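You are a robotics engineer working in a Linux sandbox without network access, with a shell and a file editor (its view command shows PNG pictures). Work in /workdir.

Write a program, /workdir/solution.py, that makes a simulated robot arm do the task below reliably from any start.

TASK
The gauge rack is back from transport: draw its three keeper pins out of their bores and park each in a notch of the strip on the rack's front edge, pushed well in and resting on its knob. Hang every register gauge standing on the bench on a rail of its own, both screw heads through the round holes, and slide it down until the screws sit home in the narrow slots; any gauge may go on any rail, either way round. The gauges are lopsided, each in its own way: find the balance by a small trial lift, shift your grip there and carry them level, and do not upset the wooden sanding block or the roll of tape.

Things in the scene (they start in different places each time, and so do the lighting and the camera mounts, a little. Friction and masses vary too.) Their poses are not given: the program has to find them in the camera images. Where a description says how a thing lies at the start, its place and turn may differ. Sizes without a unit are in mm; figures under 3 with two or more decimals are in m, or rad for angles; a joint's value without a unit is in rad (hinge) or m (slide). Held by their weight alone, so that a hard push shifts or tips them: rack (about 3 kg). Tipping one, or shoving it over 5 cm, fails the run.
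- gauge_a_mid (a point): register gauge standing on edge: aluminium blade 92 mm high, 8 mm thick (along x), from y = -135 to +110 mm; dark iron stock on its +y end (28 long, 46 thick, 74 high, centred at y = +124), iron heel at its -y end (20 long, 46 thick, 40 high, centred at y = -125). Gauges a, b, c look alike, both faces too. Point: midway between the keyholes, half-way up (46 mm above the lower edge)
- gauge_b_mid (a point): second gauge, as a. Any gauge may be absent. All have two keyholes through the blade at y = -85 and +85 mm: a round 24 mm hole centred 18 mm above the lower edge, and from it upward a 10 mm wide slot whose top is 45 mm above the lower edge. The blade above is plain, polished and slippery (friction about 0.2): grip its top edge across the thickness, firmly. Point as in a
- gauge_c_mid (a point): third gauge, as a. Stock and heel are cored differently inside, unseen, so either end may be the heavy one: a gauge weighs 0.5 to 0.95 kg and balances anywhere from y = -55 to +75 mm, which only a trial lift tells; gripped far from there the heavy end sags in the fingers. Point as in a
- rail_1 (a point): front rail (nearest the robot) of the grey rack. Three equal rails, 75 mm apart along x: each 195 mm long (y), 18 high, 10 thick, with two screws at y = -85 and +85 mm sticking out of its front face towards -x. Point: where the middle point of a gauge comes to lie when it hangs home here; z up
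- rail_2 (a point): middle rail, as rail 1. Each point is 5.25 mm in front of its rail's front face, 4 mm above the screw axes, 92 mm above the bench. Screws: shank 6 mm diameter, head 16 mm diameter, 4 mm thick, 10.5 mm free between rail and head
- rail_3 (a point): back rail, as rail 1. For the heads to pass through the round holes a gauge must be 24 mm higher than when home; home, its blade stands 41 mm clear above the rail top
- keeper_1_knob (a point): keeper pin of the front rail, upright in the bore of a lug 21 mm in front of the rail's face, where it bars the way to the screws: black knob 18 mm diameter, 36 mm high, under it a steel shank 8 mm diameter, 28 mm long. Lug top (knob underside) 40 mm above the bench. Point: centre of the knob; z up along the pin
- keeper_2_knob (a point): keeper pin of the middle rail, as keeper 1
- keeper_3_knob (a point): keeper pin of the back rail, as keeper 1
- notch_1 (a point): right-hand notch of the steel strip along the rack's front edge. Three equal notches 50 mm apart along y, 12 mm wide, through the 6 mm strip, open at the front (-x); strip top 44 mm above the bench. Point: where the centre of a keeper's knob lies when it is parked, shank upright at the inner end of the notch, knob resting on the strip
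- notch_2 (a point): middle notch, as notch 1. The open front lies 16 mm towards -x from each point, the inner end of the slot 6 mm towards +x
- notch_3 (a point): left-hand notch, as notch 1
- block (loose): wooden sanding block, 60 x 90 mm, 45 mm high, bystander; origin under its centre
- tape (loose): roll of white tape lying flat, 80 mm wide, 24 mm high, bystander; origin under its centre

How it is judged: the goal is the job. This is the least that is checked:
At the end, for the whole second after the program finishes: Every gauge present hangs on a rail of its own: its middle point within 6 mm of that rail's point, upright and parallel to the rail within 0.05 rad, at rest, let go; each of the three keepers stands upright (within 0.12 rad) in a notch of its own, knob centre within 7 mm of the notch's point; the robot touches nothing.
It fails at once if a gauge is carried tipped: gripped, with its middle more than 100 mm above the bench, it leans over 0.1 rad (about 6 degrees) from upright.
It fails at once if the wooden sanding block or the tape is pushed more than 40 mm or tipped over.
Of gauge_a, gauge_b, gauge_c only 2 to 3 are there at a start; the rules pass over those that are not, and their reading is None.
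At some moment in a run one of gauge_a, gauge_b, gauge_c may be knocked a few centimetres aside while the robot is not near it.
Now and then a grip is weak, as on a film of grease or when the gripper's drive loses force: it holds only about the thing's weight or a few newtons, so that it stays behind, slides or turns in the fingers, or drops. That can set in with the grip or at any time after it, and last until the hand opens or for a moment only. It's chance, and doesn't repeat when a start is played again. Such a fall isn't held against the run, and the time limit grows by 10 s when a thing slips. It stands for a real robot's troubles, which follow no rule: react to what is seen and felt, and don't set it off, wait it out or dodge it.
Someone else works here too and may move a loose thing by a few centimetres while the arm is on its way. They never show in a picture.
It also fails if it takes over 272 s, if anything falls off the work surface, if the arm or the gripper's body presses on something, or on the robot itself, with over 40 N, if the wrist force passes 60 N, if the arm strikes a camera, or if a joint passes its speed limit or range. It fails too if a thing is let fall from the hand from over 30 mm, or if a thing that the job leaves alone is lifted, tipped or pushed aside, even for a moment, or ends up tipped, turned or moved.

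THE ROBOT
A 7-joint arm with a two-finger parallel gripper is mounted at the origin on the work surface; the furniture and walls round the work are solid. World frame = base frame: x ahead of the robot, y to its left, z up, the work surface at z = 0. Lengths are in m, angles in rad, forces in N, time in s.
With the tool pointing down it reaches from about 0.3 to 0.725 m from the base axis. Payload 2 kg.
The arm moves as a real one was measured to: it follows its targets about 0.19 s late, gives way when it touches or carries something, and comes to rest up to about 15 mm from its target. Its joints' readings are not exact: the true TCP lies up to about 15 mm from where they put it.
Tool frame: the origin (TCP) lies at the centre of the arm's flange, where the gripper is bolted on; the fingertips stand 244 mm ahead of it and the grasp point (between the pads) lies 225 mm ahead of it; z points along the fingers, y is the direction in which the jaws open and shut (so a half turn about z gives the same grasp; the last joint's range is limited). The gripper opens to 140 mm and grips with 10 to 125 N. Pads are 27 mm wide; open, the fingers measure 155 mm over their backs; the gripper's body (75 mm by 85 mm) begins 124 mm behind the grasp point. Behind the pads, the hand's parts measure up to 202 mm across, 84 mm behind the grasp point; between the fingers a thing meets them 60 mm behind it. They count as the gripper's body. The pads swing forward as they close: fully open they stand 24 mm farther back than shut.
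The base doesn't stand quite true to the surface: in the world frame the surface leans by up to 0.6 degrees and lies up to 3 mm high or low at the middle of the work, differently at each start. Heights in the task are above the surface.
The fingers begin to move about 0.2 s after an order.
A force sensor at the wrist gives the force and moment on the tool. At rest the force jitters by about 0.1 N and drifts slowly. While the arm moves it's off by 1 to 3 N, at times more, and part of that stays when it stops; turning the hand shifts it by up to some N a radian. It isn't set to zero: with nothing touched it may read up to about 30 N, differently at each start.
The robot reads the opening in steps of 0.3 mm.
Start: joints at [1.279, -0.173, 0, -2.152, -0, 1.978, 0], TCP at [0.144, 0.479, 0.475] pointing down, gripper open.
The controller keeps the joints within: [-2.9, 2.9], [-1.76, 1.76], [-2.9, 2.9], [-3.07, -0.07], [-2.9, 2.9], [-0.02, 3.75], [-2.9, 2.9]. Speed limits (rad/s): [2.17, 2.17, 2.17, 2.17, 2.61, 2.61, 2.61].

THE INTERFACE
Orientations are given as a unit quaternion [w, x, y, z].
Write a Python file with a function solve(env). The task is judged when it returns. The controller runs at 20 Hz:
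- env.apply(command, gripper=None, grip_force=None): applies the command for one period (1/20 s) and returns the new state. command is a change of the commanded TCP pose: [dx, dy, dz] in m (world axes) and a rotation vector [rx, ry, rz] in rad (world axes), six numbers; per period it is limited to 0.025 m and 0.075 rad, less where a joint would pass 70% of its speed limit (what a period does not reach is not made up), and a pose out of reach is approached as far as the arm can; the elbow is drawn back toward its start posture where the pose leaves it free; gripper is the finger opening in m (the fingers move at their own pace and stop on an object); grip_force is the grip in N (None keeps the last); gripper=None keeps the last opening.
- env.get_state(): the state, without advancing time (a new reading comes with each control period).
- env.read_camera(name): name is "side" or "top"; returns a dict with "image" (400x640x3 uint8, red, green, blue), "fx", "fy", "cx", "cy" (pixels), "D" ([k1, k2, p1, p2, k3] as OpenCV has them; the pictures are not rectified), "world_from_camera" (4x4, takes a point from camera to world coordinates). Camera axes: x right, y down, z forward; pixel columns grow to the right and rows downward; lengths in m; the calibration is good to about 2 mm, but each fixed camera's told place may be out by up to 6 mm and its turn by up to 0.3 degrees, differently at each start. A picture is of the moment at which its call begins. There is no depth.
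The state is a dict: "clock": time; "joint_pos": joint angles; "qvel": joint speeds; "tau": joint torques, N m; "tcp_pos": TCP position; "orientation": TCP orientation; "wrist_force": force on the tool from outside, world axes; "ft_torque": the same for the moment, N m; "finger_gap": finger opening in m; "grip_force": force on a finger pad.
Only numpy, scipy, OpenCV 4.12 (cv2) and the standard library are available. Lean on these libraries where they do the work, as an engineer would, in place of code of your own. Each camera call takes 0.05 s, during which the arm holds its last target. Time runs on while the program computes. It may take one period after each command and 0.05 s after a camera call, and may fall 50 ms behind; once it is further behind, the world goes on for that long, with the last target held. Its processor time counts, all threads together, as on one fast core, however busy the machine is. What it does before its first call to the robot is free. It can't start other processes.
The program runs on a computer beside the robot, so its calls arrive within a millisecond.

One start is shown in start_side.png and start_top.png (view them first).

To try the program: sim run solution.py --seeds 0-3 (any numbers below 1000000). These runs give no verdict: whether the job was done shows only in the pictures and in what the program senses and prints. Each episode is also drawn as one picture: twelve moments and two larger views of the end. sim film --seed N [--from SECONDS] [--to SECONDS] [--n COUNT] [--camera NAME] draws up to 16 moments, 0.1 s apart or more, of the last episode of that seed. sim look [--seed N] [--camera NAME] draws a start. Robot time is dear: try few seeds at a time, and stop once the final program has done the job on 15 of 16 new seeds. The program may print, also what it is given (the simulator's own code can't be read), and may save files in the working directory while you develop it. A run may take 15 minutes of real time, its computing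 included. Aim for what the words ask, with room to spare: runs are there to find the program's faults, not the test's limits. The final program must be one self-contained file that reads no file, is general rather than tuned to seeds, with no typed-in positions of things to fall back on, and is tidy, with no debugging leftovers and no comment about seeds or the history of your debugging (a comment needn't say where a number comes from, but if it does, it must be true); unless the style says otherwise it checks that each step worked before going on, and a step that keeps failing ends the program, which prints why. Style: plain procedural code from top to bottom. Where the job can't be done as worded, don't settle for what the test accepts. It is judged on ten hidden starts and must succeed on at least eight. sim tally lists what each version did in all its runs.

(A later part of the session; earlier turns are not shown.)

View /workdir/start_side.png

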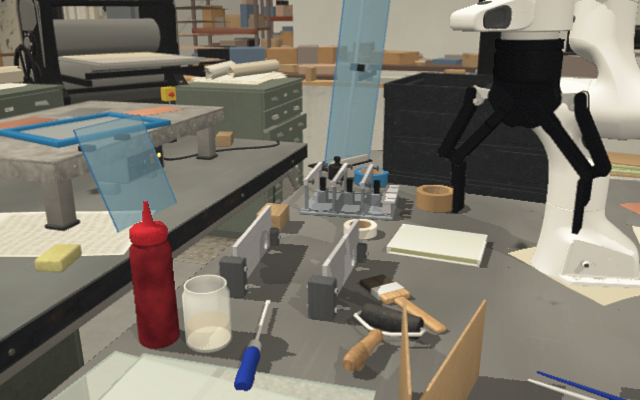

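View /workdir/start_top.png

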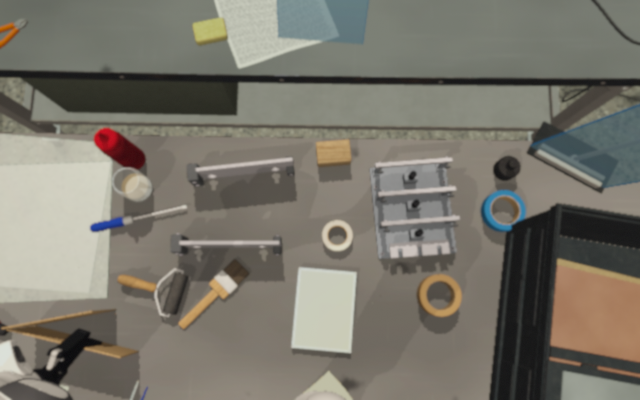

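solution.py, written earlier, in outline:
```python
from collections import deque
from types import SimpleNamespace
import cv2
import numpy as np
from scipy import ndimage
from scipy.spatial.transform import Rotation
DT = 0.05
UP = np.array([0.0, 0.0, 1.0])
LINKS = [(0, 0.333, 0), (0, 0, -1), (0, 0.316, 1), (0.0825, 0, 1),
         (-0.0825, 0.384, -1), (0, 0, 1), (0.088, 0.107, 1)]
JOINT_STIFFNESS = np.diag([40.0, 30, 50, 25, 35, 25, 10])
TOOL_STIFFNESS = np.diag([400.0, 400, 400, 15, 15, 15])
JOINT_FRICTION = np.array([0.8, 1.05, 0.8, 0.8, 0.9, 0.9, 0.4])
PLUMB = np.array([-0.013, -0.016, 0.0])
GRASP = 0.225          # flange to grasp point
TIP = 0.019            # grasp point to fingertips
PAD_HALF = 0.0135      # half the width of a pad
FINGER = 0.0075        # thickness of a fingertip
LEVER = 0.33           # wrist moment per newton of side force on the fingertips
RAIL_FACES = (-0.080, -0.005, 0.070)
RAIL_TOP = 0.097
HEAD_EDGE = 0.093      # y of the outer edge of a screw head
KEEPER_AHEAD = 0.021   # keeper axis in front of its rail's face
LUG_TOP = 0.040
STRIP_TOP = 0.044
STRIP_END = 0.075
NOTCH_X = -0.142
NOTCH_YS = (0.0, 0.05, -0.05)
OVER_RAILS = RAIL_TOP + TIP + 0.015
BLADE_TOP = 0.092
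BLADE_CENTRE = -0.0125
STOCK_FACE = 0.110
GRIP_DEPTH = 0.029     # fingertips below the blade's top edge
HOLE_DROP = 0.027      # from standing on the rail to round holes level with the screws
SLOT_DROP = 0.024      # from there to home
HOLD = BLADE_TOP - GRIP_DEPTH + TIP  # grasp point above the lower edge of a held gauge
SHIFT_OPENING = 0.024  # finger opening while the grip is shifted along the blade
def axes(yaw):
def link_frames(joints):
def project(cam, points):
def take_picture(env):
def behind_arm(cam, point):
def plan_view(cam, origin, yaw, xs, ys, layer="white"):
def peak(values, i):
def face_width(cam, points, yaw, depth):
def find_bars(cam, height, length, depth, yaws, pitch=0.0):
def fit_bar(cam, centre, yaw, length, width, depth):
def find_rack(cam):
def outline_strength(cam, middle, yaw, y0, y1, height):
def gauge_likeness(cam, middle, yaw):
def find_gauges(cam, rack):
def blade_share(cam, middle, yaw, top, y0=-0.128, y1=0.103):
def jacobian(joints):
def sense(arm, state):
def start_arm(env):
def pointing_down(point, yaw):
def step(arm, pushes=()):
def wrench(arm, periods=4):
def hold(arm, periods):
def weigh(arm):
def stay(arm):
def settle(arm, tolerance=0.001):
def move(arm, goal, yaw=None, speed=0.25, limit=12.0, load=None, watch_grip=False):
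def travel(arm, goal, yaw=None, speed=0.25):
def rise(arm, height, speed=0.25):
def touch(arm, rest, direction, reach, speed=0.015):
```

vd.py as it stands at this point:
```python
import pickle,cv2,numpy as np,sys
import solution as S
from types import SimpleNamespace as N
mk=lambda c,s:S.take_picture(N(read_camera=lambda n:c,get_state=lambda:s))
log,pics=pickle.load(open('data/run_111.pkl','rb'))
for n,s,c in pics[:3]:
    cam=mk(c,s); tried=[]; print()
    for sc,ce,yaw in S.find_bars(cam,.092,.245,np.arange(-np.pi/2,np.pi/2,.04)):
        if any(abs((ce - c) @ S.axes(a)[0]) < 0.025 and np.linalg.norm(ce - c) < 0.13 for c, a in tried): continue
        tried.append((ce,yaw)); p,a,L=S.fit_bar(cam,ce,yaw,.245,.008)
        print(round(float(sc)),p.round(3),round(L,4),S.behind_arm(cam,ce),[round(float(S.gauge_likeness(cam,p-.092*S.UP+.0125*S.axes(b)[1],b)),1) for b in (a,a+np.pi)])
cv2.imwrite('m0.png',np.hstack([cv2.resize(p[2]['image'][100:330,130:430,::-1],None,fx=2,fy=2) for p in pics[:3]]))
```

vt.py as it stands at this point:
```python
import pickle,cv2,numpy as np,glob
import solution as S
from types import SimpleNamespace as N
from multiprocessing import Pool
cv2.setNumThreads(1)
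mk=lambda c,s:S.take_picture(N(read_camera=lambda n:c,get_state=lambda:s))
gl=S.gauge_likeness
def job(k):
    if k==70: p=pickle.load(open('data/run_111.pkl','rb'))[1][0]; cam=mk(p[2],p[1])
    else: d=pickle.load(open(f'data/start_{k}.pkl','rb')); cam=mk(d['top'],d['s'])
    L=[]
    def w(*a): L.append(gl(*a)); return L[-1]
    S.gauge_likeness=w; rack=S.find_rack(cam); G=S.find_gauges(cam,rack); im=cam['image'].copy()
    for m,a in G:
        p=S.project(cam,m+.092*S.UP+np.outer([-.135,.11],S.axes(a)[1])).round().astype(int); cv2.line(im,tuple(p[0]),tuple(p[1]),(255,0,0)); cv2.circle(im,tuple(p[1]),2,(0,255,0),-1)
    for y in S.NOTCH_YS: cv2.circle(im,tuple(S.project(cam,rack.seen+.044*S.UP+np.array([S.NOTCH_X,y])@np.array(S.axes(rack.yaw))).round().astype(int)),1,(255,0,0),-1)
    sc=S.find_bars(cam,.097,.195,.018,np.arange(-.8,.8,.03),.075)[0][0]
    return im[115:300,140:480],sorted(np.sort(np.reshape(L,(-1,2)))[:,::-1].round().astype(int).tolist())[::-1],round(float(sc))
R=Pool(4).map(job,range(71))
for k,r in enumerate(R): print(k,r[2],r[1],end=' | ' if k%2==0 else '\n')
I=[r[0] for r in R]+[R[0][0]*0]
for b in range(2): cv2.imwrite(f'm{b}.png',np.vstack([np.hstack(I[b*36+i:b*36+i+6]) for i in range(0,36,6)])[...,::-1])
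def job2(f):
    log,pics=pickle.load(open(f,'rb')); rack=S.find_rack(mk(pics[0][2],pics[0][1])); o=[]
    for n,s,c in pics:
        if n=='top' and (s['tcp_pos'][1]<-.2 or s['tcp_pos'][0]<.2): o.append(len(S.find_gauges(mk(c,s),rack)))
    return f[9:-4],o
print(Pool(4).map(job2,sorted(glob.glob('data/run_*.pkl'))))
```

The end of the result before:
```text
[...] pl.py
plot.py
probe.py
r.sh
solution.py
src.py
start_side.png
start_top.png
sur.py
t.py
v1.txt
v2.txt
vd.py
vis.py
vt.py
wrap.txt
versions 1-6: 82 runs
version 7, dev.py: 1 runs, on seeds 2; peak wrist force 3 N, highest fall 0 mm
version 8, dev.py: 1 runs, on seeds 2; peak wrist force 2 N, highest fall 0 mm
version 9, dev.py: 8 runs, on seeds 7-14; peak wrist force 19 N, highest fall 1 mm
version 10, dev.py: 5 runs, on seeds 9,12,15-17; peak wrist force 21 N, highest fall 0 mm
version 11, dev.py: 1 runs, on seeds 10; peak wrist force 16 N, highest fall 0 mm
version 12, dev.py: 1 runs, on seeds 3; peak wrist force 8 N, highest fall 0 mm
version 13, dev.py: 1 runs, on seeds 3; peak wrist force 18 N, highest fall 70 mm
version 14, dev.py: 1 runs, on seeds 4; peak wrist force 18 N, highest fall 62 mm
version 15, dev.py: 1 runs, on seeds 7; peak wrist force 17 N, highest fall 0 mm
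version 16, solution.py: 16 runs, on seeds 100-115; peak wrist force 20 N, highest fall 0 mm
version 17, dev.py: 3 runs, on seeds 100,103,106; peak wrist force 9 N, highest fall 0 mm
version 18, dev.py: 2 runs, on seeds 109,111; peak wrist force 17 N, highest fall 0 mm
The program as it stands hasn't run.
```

```bash
cd /workdir && sed -n 273,715p src.py
```

```bash
cd /workdir && cat > fp.py <<'E'
import pickle,cv2,numpy as np
import solution as S
from types import SimpleNamespace as N
from multiprocessing import Pool
cv2.setNumThreads(1)
mk=lambda c,s:S.take_picture(N(read_camera=lambda n:c,get_state=lambda:s))
gl=S.gauge_likeness
def job(k):
    if k==70: p=pickle.load(open('data/run_111.pkl','rb'))[1][0]; cam=mk(p[2],p[1])
    else: d=pickle.load(open(f'data/start_{k}.pkl','rb')); cam=mk(d['top'],d['s'])
    L=[]
    def w(c,m,a): L.append((gl(c,m,a),m,a)); return L[-1][0]
    S.gauge_likeness=w; rack=S.find_rack(cam); G=S.find_gauges(cam,rack); im=cam['image'].copy(); out=[]
    for i in range(0,len(L),2):
        l,m,a=max(L[i:i+2],key=lambda t:t[0]); lo=min(L[i][0],L[i+1][0])
        out.append((k,l,lo,m[0],m[1],a))
        p=S.project(cam,m+.092*S.UP+np.outer([-.135,.11],S.axes(a)[1])).round().astype(int); cv2.line(im,tuple(p[0]),tuple(p[1]),(255,0,0)); cv2.putText(im,'%d'%l,tuple(p[1]),0,.4,(0,255,0))
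    return im,out
R=Pool(4).map(job,range(71))
A=np.array([o for r in R for o in r[1]]); np.set_printoptions(precision=2,suppress=True,threshold=9999)
print(A[(A[:,1]<21)&(A[:,1]>8)])
T=A[A[:,1]>=21]; print(T.min(0),T.max(0))
cv2.imwrite('m0.png',np.vstack([np.hstack([R[a][0],R[b][0]]) for a,b in((1,6),(16,28))])[...,::-1])
E
python3 fp.py
```

View /workdir/m0.png

```text
def step(arm, pushes=()):
    """One period of steering the downward hand to arm.goal and arm.yaw.

    The arm is soft and its joints stick, so the command leads the goal by what it takes to
    overcome friction, a learnt bias, arm.load and the pushes, given as (axis, force).
    """
    arm.path.append(np.r_[arm.goal, arm.yaw])
    due = (arm.path[0] + arm.path[1]) / 2
    speed = (arm.path[-1] - arm.path[-2]) / DT
    due_turn, goal_turn = pointing_down(due, due[3]), pointing_down(arm.goal, arm.yaw)
    error = np.r_[due[:3] - due_turn.apply(GRASP * UP) - arm.state["tcp_pos"],
                  (due_turn * arm.turn.inv()).as_rotvec()]
    jac = jacobian(arm.state["joint_pos"])
    inverse = np.linalg.pinv(jac)
    arm.drift += 0.15 * (arm.state["qvel"] - inverse @ jac @ arm.state["qvel"] - arm.drift)
    joint_error = inverse @ error
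    if np.linalg.norm(arm.path[-1] - arm.path[0]) < 0.015:
        free = error.copy()
        for axis, _ in pushes:
            free[:3] -= axis * (axis @ (due[:3] - arm.pos))
        arm.bias += 0.8 * DT * JOINT_FRICTION * np.clip(inverse @ free / 0.003, -1, 1)
        arm.bias = np.clip(arm.bias, -3 * JOINT_FRICTION, 3 * JOINT_FRICTION)
    # The way each joint is about to be turned: by its error, a period ahead, and by the goal's motion.
    wish = (2 * joint_error - arm.joint_error) / 0.001 + 250 * inverse @ np.r_[speed[:3], 0, 0, speed[3]]
    arm.joint_error = joint_error
    # A joint that the elbow's drift keeps turning does not stick.
    torque = arm.bias + 0.8 * JOINT_FRICTION * np.tanh(wish) / (1 + (arm.drift / 0.008) ** 2)
    exerted = sum((axis * force for axis, force in pushes), arm.load * UP)
    stiffness = TOOL_STIFFNESS + inverse.T @ JOINT_STIFFNESS @ inverse
    lead = np.linalg.solve(stiffness, inverse.T @ torque + np.r_[exerted, np.cross(exerted, GRASP * UP)]) + 0.5 * error
    command = np.r_[arm.goal - goal_turn.apply(GRASP * UP) + lead[:3] - arm.sent_pos,
                    (Rotation.from_rotvec(lead[3:]) * goal_turn * arm.sent_turn.inv()).as_rotvec()]
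    # Staying inside the controller's limits keeps the sum of the commands equal to its target.
    command /= max(1.0, np.linalg.norm(command[:3]) / 0.024, np.linalg.norm(command[3:]) / 0.072,
                   np.abs(inverse @ command).max() / 0.065)
    arm.sent_pos = arm.sent_pos + command[:3]
    arm.sent_turn = Rotation.from_rotvec(command[3:]) * arm.sent_turn
    sense(arm, arm.env.apply(command, arm.opening, arm.squeeze))


def wrench(arm, periods=4):
    """Mean of the latest wrist readings: force, then moment."""
    return np.mean(list(arm.wrenches)[-periods:], axis=0)


def hold(arm, periods):
    for _ in range(periods):
        step(arm)


def weigh(arm):
    """The wrist reading with the command frozen and the arm at rest."""
    for _ in range(10):
        sense(arm, arm.env.apply(np.zeros(6), arm.opening, arm.squeeze))
    return wrench(arm, 7)


def stay(arm):
    """Take the place where the hand is now as its goal."""
    arm.goal = arm.pos.copy()
    arm.path.extend([np.r_[arm.goal, arm.yaw]] * 6)


def settle(arm, tolerance=0.001):
    """Wait for the hand to reach its goal; returns the wrist reading there."""
    hold(arm, 4)
    close = 0
    for _ in range(25):
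        step(arm)
        close = close + 1 if np.linalg.norm(arm.goal - arm.pos) < tolerance else 0
        if close >= 4:
            break
    return wrench(arm)


def move(arm, goal, yaw=None, speed=0.25, limit=12.0, load=None, watch_grip=False):
    """Go along a straight line.

    Stops and returns False if the wrist force changes by over limit or a watched grip weakens.
    """
    start = np.r_[arm.goal, arm.yaw, arm.load]
    way = np.r_[goal, arm.yaw if yaw is None else yaw, arm.load if load is None else load] - start
    distance = np.linalg.norm(way[:3])
    duration = max(1.5 * distance / speed, np.sqrt(6 * distance), 1.5 * abs(way[3]) / 0.9, 0.2)
    rest = wrench(arm)
    for u in np.linspace(0, 1, int(duration / DT) + 2)[1:]:
        now = start + way * u * u * (3 - 2 * u)
        arm.goal, arm.yaw, arm.load = now[:3], now[3], now[4]
        step(arm)
        if watch_grip and arm.weak:
            hold(arm, 8)  # come to rest without a jerk
            return False
        # Turning the hand shifts the sensor's zero.
        if np.linalg.norm((wrench(arm, 2) - rest)[:3]) > limit + 4.0 * abs(arm.yaw - start[3]):
            stay(arm)
            return False
    return True


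def travel(arm, goal, yaw=None, speed=0.25):
    """A move on which nothing should be met."""
    if not move(arm, goal, yaw, speed, limit=25.0):
        raise RuntimeError(f"the hand met an obstacle at {arm.pos.round(3)}")


def rise(arm, height, speed=0.25):
    travel(arm, np.r_[arm.goal[:2], height], speed=speed)


def touch(arm, rest, direction, reach, speed=0.015):
    """Advance until something stops the hand; returns where the hand is then, or None.

    A contact is a push against the direction, relative to the reading rest, under which the
    hand stands still although its goal lies ahead.
    """
    end = arm.goal @ direction + reach
    blocked = spare = 0
    while spare < 8:
        if arm.goal @ direction >= end:
            spare += 1
        elif not blocked:
            arm.goal = arm.goal + direction * speed * DT
        before = arm.pos
        step(arm)
        stalled = (arm.pos - before) @ direction < 0.5 * speed * DT
        behind = (arm.goal - arm.pos) @ direction > 0.0015
        pushed = (rest - wrench(arm, 1))[:3] @ direction > (1.0 if blocked else 1.8)
        blocked = blocked + 1 if stalled and behind and pushed else 0
        if blocked == 4:
            arm.goal = arm.goal + direction * ((arm.pos - arm.goal) @ direction)
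            arm.path.extend([np.r_[arm.goal, arm.yaw]] * 6)
            return arm.pos.copy()
    return None


def comply(arm, rest, pushes):
    """One period of easing the goal so that the hand pushes along each axis with the given force."""
    felt = (wrench(arm, 2) - rest)[:3]
    for axis, force in pushes:
        arm.goal = arm.goal + axis * np.clip(0.0025 * (force + felt @ axis), -0.015, 0.015) * DT
    step(arm, pushes)


def grip(arm, squeeze, thickness, pushes=()):
    """Close the fingers; True if they hold something about that thick (squeezed pads read less)."""
    rest = wrench(arm)
    arm.opening, arm.squeeze = 0.0, squeeze
    for _ in range(16 if pushes else 10):
        comply(arm, rest, pushes)
    arm.holding, arm.weak = thickness - 0.006 < arm.gap < thickness + 0.003, False
    return arm.holding


def release(arm, opening):
    arm.opening, arm.load, arm.holding, arm.weak = opening, 0.0, False, False
    for _ in range(30):
        step(arm)
        if arm.gap > opening - 0.002:
            return
    raise RuntimeError("the fingers do not open")


# ---------------------------------------------------------------- the rack and its keepers

def on_rack(rack, x, y, z):
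    """A point of the rack frame as the arm reads it."""
    ex, ey = axes(rack.yaw)
    return rack.seen + rack.offset + x * ex + y * ey + z * UP


def in_rack(rack, point):
    """The inverse of on_rack."""
    return np.array([*axes(rack.yaw), UP]) @ (point - rack.seen - rack.offset)


def feel_rack(arm, rack):
    """Touch the strip's top, the front rail and the strip's end to tie the arm to the camera."""
    ex, ey = axes(rack.yaw)
    y, beside = -0.038, -STRIP_END - FINGER - 0.024
    probes = [(-UP, 2, STRIP_TOP + TIP, [(NOTCH_X, y, STRIP_TOP + TIP + 0.022)]),
              (ex, 0, RAIL_FACES[0] - PAD_HALF, [(RAIL_FACES[0] - PAD_HALF - 0.025, y, 0.085 + TIP)]),
              (ey, 1, -STRIP_END - FINGER, [(NOTCH_X, beside, 0.06 + TIP), (NOTCH_X, beside, 0.038 + TIP)])]
    arm.opening, arm.squeeze = 0.0, 40.0
    travel(arm, on_rack(rack, NOTCH_X, y, 0.2), rack.yaw, speed=0.4)
    for direction, index, expected, way in probes:
        for point in way:
            travel(arm, on_rack(rack, *point), speed=0.15)
        contact = touch(arm, settle(arm, 0.002), direction, 0.05)
        if contact is None:
            raise RuntimeError("the rack is not where the camera showed it")
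        rack.offset = rack.offset + (ex, ey, UP)[index] * (in_rack(rack, contact)[index] - expected)
        travel(arm, contact - 0.006 * direction)
    rise(arm, on_rack(rack, 0, 0, OVER_RAILS)[2])
    print(f"rack felt {np.round(rack.offset * 1000, 1)} mm from where it was seen")


def grip_keeper(arm, rack, x, y, seat):
    """Come down round a knob that rests at height seat, and grip it; True if it is held."""
    arm.opening = 0.04
    x -= 0.003  # keeps the pads away from the rail
    travel(arm, on_rack(rack, x, y, OVER_RAILS), rack.yaw)
    settle(arm, 0.002)
    if not move(arm, on_rack(rack, x, y, seat + TIP + 0.009), speed=0.08, limit=7.0):
        return False
    settle(arm)
    return grip(arm, 60.0, 0.018, [(axes(rack.yaw)[1], 0.0)])


def draw_keeper(arm, rack):
    """Pull the held keeper out of its bore, giving way sideways; True if it came with a firm grip."""
    rest, start = wrench(arm), arm.pos[2]
    for _ in range(60):
        if (wrench(arm, 2) - rest)[2] > -10:
            arm.goal = arm.goal + 0.03 * DT * UP
        comply(arm, rest, [(axis, 0.0) for axis in axes(rack.yaw)])
        if arm.weak:
            break
        if arm.pos[2] - start > 0.026:
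            return True
    move(arm, np.r_[arm.goal[:2], start + 0.002], speed=0.04, limit=6.0)
    return False


def lower_into_notch(arm, rack, y):
    """Carry the held keeper to a notch and lower it until its knob meets the strip; False if it is lost."""
    seated = STRIP_TOP + TIP + 0.009
    x = NOTCH_X - 0.008
    rise(arm, on_rack(rack, 0, 0, seated + 0.095)[2])
    travel(arm, on_rack(rack, x, y, seated + 0.095))
    for aside in (0, 0.0025, -0.0025, 0.005, -0.005):
        travel(arm, on_rack(rack, x, y + aside, seated + 0.036), speed=0.12)
        if arm.gap < 0.01:
            return False
        contact = touch(arm, settle(arm, 0.0008), -UP, 0.05, speed=0.02)
        if arm.gap < 0.01:
            return False
        if contact is None:
            break
        print("notch", aside, in_rack(rack, contact) - [x, y, seated], arm.weak)  #DBG
        if in_rack(rack, contact)[2] < seated + 0.02:
            return True
        travel(arm, contact + 0.006 * UP)
    raise RuntimeError("a keeper does not find its notch")


def push_keeper_in(arm, rack):
    """Push the held keeper to the inner end of its notch and rest it on its knob."""
    ex = axes(rack.yaw)[0]
    if arm.weak:
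        return False
    travel(arm, arm.goal + 0.002 * UP)
    rest = settle(arm)
    end = touch(arm, rest, ex, NOTCH_X + 0.008 - in_rack(rack, arm.goal)[0], speed=0.012)
    if end is None:
        return False
    travel(arm, arm.goal - 0.001 * ex)
    resting = touch(arm, rest, -UP, 0.008, speed=0.012) is not None
    print("end", in_rack(rack, end), resting, arm.weak)  #DBG
    return resting and not arm.weak and in_rack(rack, end)[0] > NOTCH_X - 0.005


def let_keeper_go(arm, rack):
    release(arm, 0.04)
    rise(arm, on_rack(rack, 0, 0, OVER_RAILS)[2])


def park_keeper(arm, rack, face, y):
    """Move the keeper of one rail to the notch at y."""
    for _ in range(4):
        if grip_keeper(arm, rack, face - KEEPER_AHEAD, 0.0, LUG_TOP) and draw_keeper(arm, rack):
            if lower_into_notch(arm, rack, y):
                break
        print("the keeper did not come along; gripping again")
        let_keeper_go(arm, rack)
    else:
        raise RuntimeError("a keeper could not be brought from its bore to its notch")
    for _ in range(3):
        parked = arm.holding and push_keeper_in(arm, rack)
        let_keeper_go(arm, rack)
        if parked:
            return
        print("the keeper is not well in; gripping again")
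        grip_keeper(arm, rack, NOTCH_X, y, STRIP_TOP)
    raise RuntimeError("a keeper could not be pushed into its notch")


# ---------------------------------------------------------------- the gauges

def on_bench(rack, seen):
    """A point seen on the bench as the arm reads it; the arm's share of the error turns with it."""
    swing = np.arctan2(seen[1], seen[0]) - np.arctan2(rack.seen[1], rack.seen[0])
    return seen + 0.4 * rack.offset + 0.6 * Rotation.from_euler("z", swing).apply(rack.offset)


def choose_yaws(middle, yaw, rack):
    """Hand yaws for gripping and for hanging that turn the hand least, within the wrist's range."""
    bearing = np.arctan2(middle[1], middle[0])
    pairs = [(pick, hang)
             for pick in yaw + np.pi * (np.arange(-3, 3) + 0.5) if abs(bearing - pick) < 2.4
             for hang in rack.yaw + np.pi * np.array([-0.5, 0.5])]
    return min(pairs, key=lambda pair: abs(pair[0] - pair[1]) + 0.3 * abs(bearing - pair[0]))


def look_for_gauges(arm, rack, expected):
    """Take the arm aside and find the standing gauges; if too few show, look from the start pose."""
    rise(arm, max(arm.goal[2], on_rack(rack, 0, 0, 0.19)[2]))
    travel(arm, on_rack(rack, -0.08, min(-0.28 - rack.seen[1], 0.0), 0.2), speed=0.4)
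    hold(arm, 3)
    poses = find_gauges(take_picture(arm.env), rack)
    if len(poses) < expected:
        travel(arm, *arm.start, speed=0.4)
        hold(arm, 5)
        poses = find_gauges(take_picture(arm.env), rack)
    if len(poses) < expected:
        raise RuntimeError("a gauge neither hangs on a rail nor stands upright on the bench")
    return poses


def obstacles_near(pose, poses):
    """Outline of the other gauges' blades and stocks, as (x, y) in this gauge's frame."""
    outline = np.array([(x, y) for x in (-0.004, 0.004) for y in np.arange(-0.135, 0.11, 0.005)]
                       + [(x, y) for x in np.linspace(-0.023, 0.023, 9) for y in np.linspace(0.11, 0.138, 6)])
    points = [middle + outline @ np.array(axes(yaw)) for middle, yaw in poses if middle is not pose[0]]
    return (np.reshape(points, (-1, 3)) - pose[0]) @ np.array(axes(pose[1])).T


def nearest_beside(obstacles, y0, y1):
    """Signed x of the nearest obstacle beside the pads as they go from y0 to y1 on the blade."""
    beside = np.abs(obstacles[:, 1] - (y0 + y1) / 2) < abs(y1 - y0) / 2 + PAD_HALF + 0.008
    return min(obstacles[beside, 0], key=abs, default=1.0)


def choose_gauge(poses, rack):
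    """The gauge with room for the fingers that is nearest the rack, and where to grip it first."""
    def merit(pose):
        room = abs(nearest_beside(obstacles_near(pose, poses), -0.055, 0.075))
        return min(room, 0.035), -np.linalg.norm(pose[0] - rack.seen)

    pose = max(poses, key=merit)
    gauge = SimpleNamespace(seen=pose[0], middle=on_bench(rack, pose[0]), yaw=pose[1],
                            obstacles=obstacles_near(pose, poses), route=[], level=None)
    gauge.pick_yaw, gauge.hang_yaw = choose_yaws(gauge.middle, gauge.yaw, rack)
    ys = np.arange(-0.09, 0.085, 0.01)
    rooms = np.minimum([abs(nearest_beside(gauge.obstacles, y, y)) for y in ys], 0.046)
    best = np.argmax(rooms - 0.15 * np.abs(ys - 0.01))
    gauge.grip_y, gauge.opening = ys[best], max(2 * (rooms[best] - 0.016), SHIFT_OPENING)
    return gauge


def grip_point(gauge):
    return gauge.middle + gauge.grip_y * axes(gauge.yaw)[1] + HOLD * UP


def approach_gauge(arm, rack, poses):
    """Hover over one of the gauges, looking again if it no longer shows where it stood."""
    for _ in range(3):
        gauge = choose_gauge(poses, rack)
        arm.opening = gauge.opening
        travel(arm, grip_point(gauge) + 0.075 * UP, gauge.pick_yaw, speed=0.35)
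        settle(arm, 0.003)
        share = blade_share(take_picture(arm.env), gauge.seen, gauge.yaw, BLADE_TOP)
        print("share", share, gauge.seen, gauge.yaw, gauge.opening)  #DBG
        if share > 0.17:
            break
        poses = look_for_gauges(arm, rack, len(poses))
        if np.linalg.norm(choose_gauge(poses, rack).seen - gauge.seen) < 0.005:  # only hidden by the arm
            travel(arm, grip_point(gauge) + 0.075 * UP, gauge.pick_yaw, speed=0.35)
            settle(arm, 0.003)
            break
    else:
        raise RuntimeError("the gauges do not stay where they are seen")
    return gauge


def straddle_blade(arm, gauge):
    """Come down over the blade, close slowly until one pad meets it, and centre the hand on it."""
    across = axes(gauge.yaw)[0]
    if not move(arm, grip_point(gauge), speed=0.08, limit=6.0):
        return False
    rest = settle(arm, 0.002)
    for _ in range(40):
        arm.opening = max(arm.opening - 0.002, 0.013)
        step(arm)
        push = np.cross(UP, (wrench(arm, 1) - rest)[3:]) @ across / LEVER
        if arm.state["grip_force"] > 0.005 and abs(push) > 0.15:
            aside = np.sign(push) * (arm.gap - 0.008) / 2
            print("aside", aside * across, push)  #DBG
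            gauge.middle = gauge.middle + across * ((arm.pos - gauge.middle) @ across + aside)
            break
        if arm.gap < 0.014:
            break
    arm.opening = max(arm.gap, SHIFT_OPENING)
    hold(arm, 4)
    return True


def shift_grip(arm, gauge, y, ground):
    """Set the lifted gauge down, with the hand at height ground, and get ready to grip it at y."""
    needed = SHIFT_OPENING / 2 + 0.013
    nearest = nearest_beside(gauge.obstacles, y, y)
    if abs(nearest) < needed and not arm.weak:  # no room for a finger there: stand it a little aside
        across = axes(gauge.yaw)[0]
        start = arm.pos
        move(arm, arm.goal + across * (nearest - np.sign(nearest) * (needed + 0.002)), speed=0.04, limit=4.0)
        settle(arm, 0.0015)
        moved = (arm.pos - start) @ across
        print("made room", moved)  #DBG
        gauge.middle = gauge.middle + moved * across
        gauge.obstacles = gauge.obstacles - [moved, 0]
    move(arm, np.r_[arm.goal[:2], ground], speed=0.04, limit=arm.load + 5.0, load=0.0)
    hold(arm, 4)
    release(arm, SHIFT_OPENING)
    blocked = abs(nearest_beside(gauge.obstacles, gauge.grip_y, y)) < needed
    gauge.grip_y = y
    if blocked:
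        travel(arm, arm.goal + 0.042 * UP, speed=0.1)
        travel(arm, grip_point(gauge) + 0.042 * UP, speed=0.1)
        settle(arm)


def balance_gauge(arm, gauge):
    """Make trial lifts, shifting the grip to the balance; True with the gauge held just off the bench."""
    along = axes(gauge.yaw)[1]
    rest = None
    for _ in range(7):
        if not move(arm, grip_point(gauge), speed=0.1, limit=6.0):
            return False
        settle(arm, 0.0015)
        if rest is None or arm.state["grip_force"] < 0.005:  # no fresh zero while a finger touches
            rest = weigh(arm)
        if not grip(arm, 125.0, 0.008):
            return False
        ground = arm.goal.copy()
        gauge.grip_y = (arm.pos - gauge.middle) @ along
        move(arm, ground + 0.012 * UP, speed=0.03, limit=20.0, load=7.0, watch_grip=True)
        hold(arm, 7)
        felt = weigh(arm) - rest
        weight, shift = -felt[2], 0.0
        if weight > 3.5 and not arm.weak:
            shift = np.cross(felt[3:], UP) @ along / weight
            print(f"trial lift: {weight:.1f} N, balance {shift * 1000:+.0f} mm from the grip")
            print("   across", gauge.grip_y, np.cross(felt[3:], UP) @ axes(gauge.yaw)[0] / weight * axes(gauge.yaw)[0])  #DBG
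            if abs(shift) < 0.005:
```

```text
[[ 0.   20.8  13.23  0.64  0.2  -0.15]
 [ 1.   19.34 12.82  0.57  0.27  4.41]
 [ 1.   17.75  7.08  0.58  0.13  0.83]
 [ 1.   16.42 -6.61  0.37  0.53  1.6 ]
 [ 2.   19.75  9.96  0.54  0.21  0.24]
 [ 4.   10.37 -4.73  0.37  0.53  1.55]
 [ 4.   10.14  7.97  0.28 -0.49  4.56]
 [ 5.   20.45 10.82  0.63  0.18  3.25]
 [ 5.    9.32 -5.24  0.4   0.53  1.55]
 [ 6.   19.58 11.48  0.56  0.26 -1.46]
 [ 6.   17.08 -3.19  0.37  0.53  1.5 ]
 [ 7.   20.52 11.48  0.53  0.28  0.63]
 [ 8.    9.99 -2.31  0.37  0.53  1.5 ]
 [ 9.    8.47  1.58  0.51  0.38  0.26]
 [10.   18.11  5.93  0.65  0.27 -0.19]
 [10.   20.29  9.1   0.43  0.24 -0.1 ]
 [10.   18.42  9.08  0.49  0.12  3.05]
 [11.   19.36  9.43  0.64  0.19  3.1 ]
 [11.   11.83 -7.53  0.37  0.53  1.6 ]
 [13.   20.71  5.49  0.45  0.22  3.24]
 [13.   19.16  7.53  0.62  0.18  0.11]
 [13.   18.84  8.1   0.55  0.13  0.17]
 [14.    9.13  2.67  0.4   0.53  1.54]
 [15.   19.83  6.53  0.44  0.21  3.25]
 [16.   18.09 -3.15  0.36  0.53  1.52]
 [17.   19.65  6.1   0.45  0.33  3.32]
 [17.   14.22 -6.1   0.37  0.53  1.57]
 [18.   20.08  9.35  0.54  0.17  3.49]
 [18.    9.1   4.74  0.35  0.53  4.71]
 [19.   20.04  8.73  0.64  0.2  -0.15]
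 [20.   17.03  3.62  0.52  0.2   0.2 ]
 [20.   18.97  7.54  0.64  0.19 -0.01]
 [21.   19.85  6.79  0.64  0.21 -0.07]
 [21.   19.29 11.31  0.43  0.24  0.01]
 [21.   19.41  9.62  0.52  0.17 -0.43]
 [21.   12.06  9.83  0.28 -0.49  4.57]
 [22.   20.72 12.96  0.49  0.18  0.16]
 [22.   19.16  5.96  0.63  0.23  3.15]
 [23.   17.86  5.68  0.46  0.24  3.06]
 [23.   19.4   7.97  0.54  0.2  -0.07]
 [23.   20.23 13.54  0.68  0.2   0.15]
 [25.   18.19  9.36  0.65  0.15  3.06]
 [25.   18.34  7.78  0.53  0.12 -0.31]
 [26.   18.34  7.44  0.4   0.16  1.96]
 [26.   12.59  0.9   0.4   0.53  1.5 ]
 [27.   20.9  10.53  0.59  0.32  2.12]
 [27.   20.05  6.11  0.43  0.24  3.13]
 [27.   10.47 -7.75  0.37  0.53  1.62]
 [28.   14.73  2.58  0.37  0.53  1.55]
 [30.   20.01  4.09  0.58  0.23  2.53]
 [30.   20.45  9.84  0.44  0.32  0.2 ]
 [31.   14.27  1.64  0.38  0.54  1.5 ]
 [33.   20.26 14.73  0.53  0.11 -1.19]
 [33.   19.61 11.81  0.46  0.27  3.57]
 [34.   19.13  9.11  0.63  0.29  2.91]
 [34.   18.5  11.25  0.67  0.15  3.02]
 [34.   17.81  7.32  0.45  0.15  3.1 ]
 [34.    9.66 -7.    0.37  0.54  1.5 ]
 [35.   19.29 14.92  0.43  0.18 -0.17]
 [35.   12.58  9.09  0.35  0.53  4.71]
 [36.   20.09  9.17  0.58  0.07 -0.25]
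 [36.   19.93 12.23  0.53  0.19 -0.08]
 [36.   18.48 10.41  0.43  0.19  0.01]
 [36.   11.16 -5.39  0.37  0.53  1.62]
 [37.   20.01  7.36  0.64  0.22  3.11]
 [37.   10.77 -2.81  0.37  0.53  1.5 ]
 [39.   10.55 -4.97  0.4   0.53  1.62]
 [40.   19.82 13.64  0.42  0.2   0.12]
 [41.   20.26  9.05  0.43  0.34  0.23]
 [41.   11.06 -3.48  0.37  0.53  1.55]
 [42.   18.41 10.53  0.55  0.27  4.04]
 [42.   17.02  9.35  0.54  0.18  4.05]
 [42.   17.11  8.21  0.43  0.08  4.22]
 [43.   19.46 13.42  0.56  0.3   1.43]
 [44.   19.84 10.61  0.65  0.18  0.19]
 [45.   19.93 11.74  0.65  0.12  3.19]
 [45.   18.25  6.14  0.52  0.21  0.52]
 [45.    9.87 -6.35  0.38  0.53  1.61]
 [46.    8.23 -2.08  0.4   0.54  1.52]
 [47.   20.79 12.56  0.64  0.18  0.14]
 [47.   11.38  8.28  0.29 -0.49  4.57]
 [48.   20.79 10.72  0.66  0.08  3.28]
 [48.   11.26 -6.45  0.37  0.53  1.62]
 [49.   20.28 14.56  0.67  0.11 -0.06]
 [49.   19.53  9.43  0.46  0.22  0.04]
 [50.   20.84 10.56  0.63  0.19 -0.18]
 [50.   19.88  8.98  0.53  0.17  0.12]
 [50.    9.33 -5.43  0.37  0.53  1.63]
 [50.    8.77 -0.47  0.5   0.37  0.2 ]
 [51.   11.32  2.58  0.4   0.53  1.52]
 [52.   16.58  6.91  0.54  0.22  2.77]
 [52.   20.16  9.72  0.57  0.08 -0.38]
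 [53.   19.65 13.54  0.51  0.25  4.43]
 [53.   13.21 -6.33  0.37  0.53  1.59]
 [54.   20.4  12.6   0.42  0.23 -0.16]
 [54.   18.66  8.63  0.55  0.19  0.05]
 [54.   10.59  0.66  0.51  0.37  0.26]
 [54.   10.86 -7.38  0.38  0.53  1.59]
 [55.   20.14  9.53  0.46  0.23 -0.06]
 [55.   20.45 11.73  0.56  0.12  3.24]
 [55.   14.43 -3.27  0.37  0.53  1.5 ]
 [56.   20.25  9.51  0.42  0.23  0.05]
 [57.   20.47 12.85  0.65  0.21 -0.1 ]
 [57.    8.9   0.02  0.4   0.53  1.51]
 [58.   20.89 10.97  0.54  0.17  2.72]
 [58.   20.51  5.87  0.43  0.25  3.1 ]
 [58.    8.48  0.27  0.4   0.54  1.52]
 [59.   20.22  7.34  0.63  0.2  -0.05]
 [59.   18.6   6.28  0.48  0.19  3.53]
 [60.   18.64  8.44  0.53  0.2  -0.06]
 [60.   17.43  8.15  0.44  0.22  0.05]
 [60.   18.54  6.17  0.65  0.2   2.95]
 [60.    9.92 -5.26  0.38  0.53  1.6 ]
 [61.   20.35  5.28  0.54  0.15  2.97]
 [61.   20.73 13.59  0.43  0.19  0.12]
 [61.   10.69  7.78  0.29 -0.49  4.56]
 [62.   10.84 -0.19  0.4   0.54  1.5 ]
 [63.   19.78  8.64  0.63  0.18 -0.02]
 [63.   19.02  6.84  0.41  0.22  0.12]
 [63.   10.95 -6.46  0.37  0.53  1.63]
 [64.    9.92  1.51  0.51  0.38  0.25]
 [65.   18.46  9.71  0.65  0.18 -0.12]
 [66.   10.99 -1.66  0.4   0.53  1.53]
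 [67.   17.91  9.53  0.55  0.18  3.23]
 [67.   18.14  7.85  0.47  0.3   3.24]
 [68.   19.59 11.39  0.64  0.19  0.08]
 [69.   20.18  3.69  0.62  0.26  2.91]
 [69.   19.19  8.44  0.54  0.24 -0.22]
 [69.   18.72  9.34  0.43  0.21 -0.05]
 [70.   20.75 10.13  0.56  0.17 -0.18]
 [70.   18.2  10.72  0.66  0.19 -0.24]
 [70.   12.42  2.95  0.4   0.54  1.5 ]]
[ 0.   21.1   2.4   0.41  0.08 -1.44] [70.   27.02 17.77  0.66  0.31  4.43]
```

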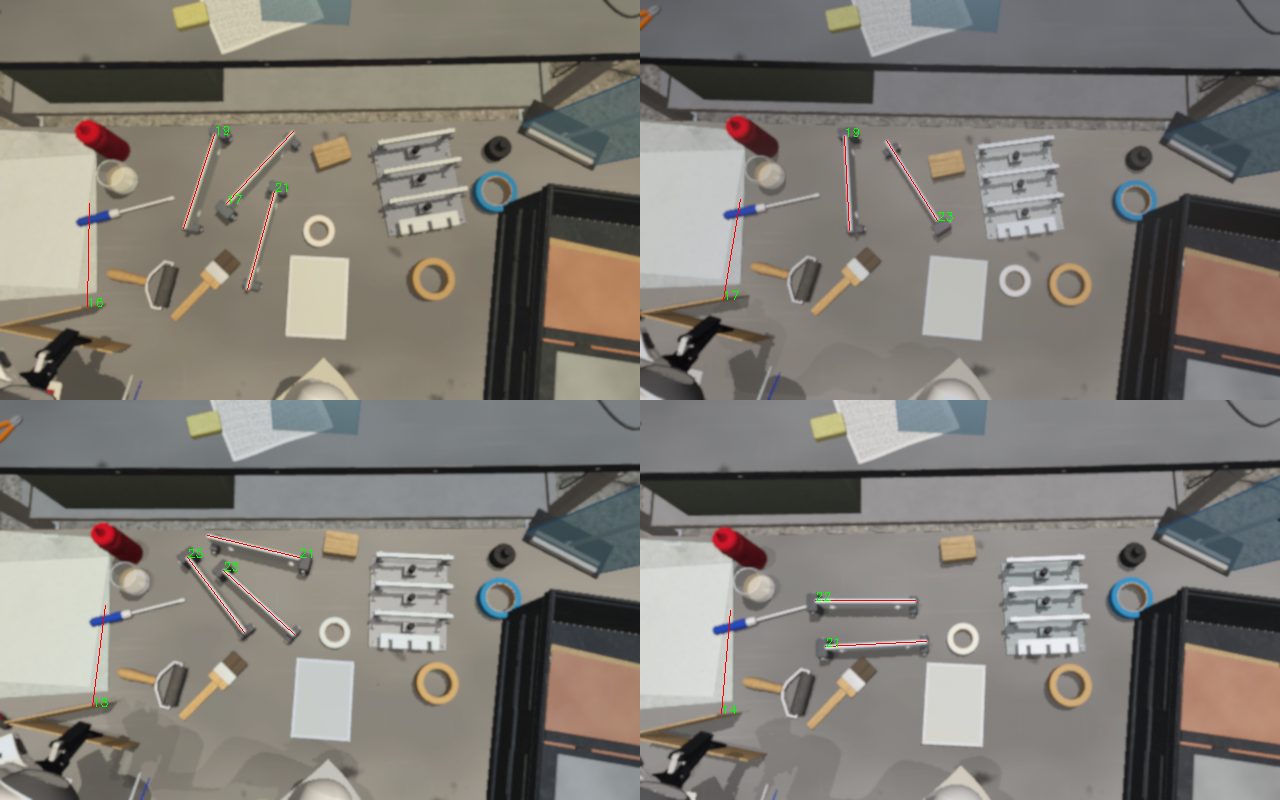

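```bash
cd /workdir && sed -i 's/out.append((k,l,lo,m\[0\],m\[1\],a))/out.append((k,l,lo,m[0],m[1],a,S.blade_share(cam,m,a,.092)))/; /^print(A\[/d; /^T=A/d' fp.py && cat >> fp.py <<'E'
true=(A[:,1]>15)&(A[:,4]<.45)
print('true',np.sort(A[true,6])[:10],np.sort(A[true,1])[:10])
F=A[~true]; print(F[(F[:,6]>.4)&(F[:,1]>4)])
E
python3 fp.py
```

```text
true [1. 1. 1. 1. 1. 1. 1. 1. 1. 1.] [16.58 17.02 17.03 17.11 17.43 17.75 17.81 17.86 17.91 18.11]
[[ 4.   10.14  7.97  0.28 -0.49  4.56  1.  ]
 [ 8.    7.48  2.08  0.5   0.38  0.23  0.81]
 [ 9.    8.47  1.58  0.51  0.38  0.26  0.7 ]
 [21.   12.06  9.83  0.28 -0.49  4.57  1.  ]
 [47.   11.38  8.28  0.29 -0.49  4.57  1.  ]
 [50.    8.77 -0.47  0.5   0.37  0.2   0.68]
 [54.   10.59  0.66  0.51  0.37  0.26  0.68]
 [61.   10.69  7.78  0.29 -0.49  4.56  1.  ]
 [64.    9.92  1.51  0.51  0.38  0.25  0.79]
 [67.    5.33  4.17  0.51  0.38  0.26  0.77]]
```

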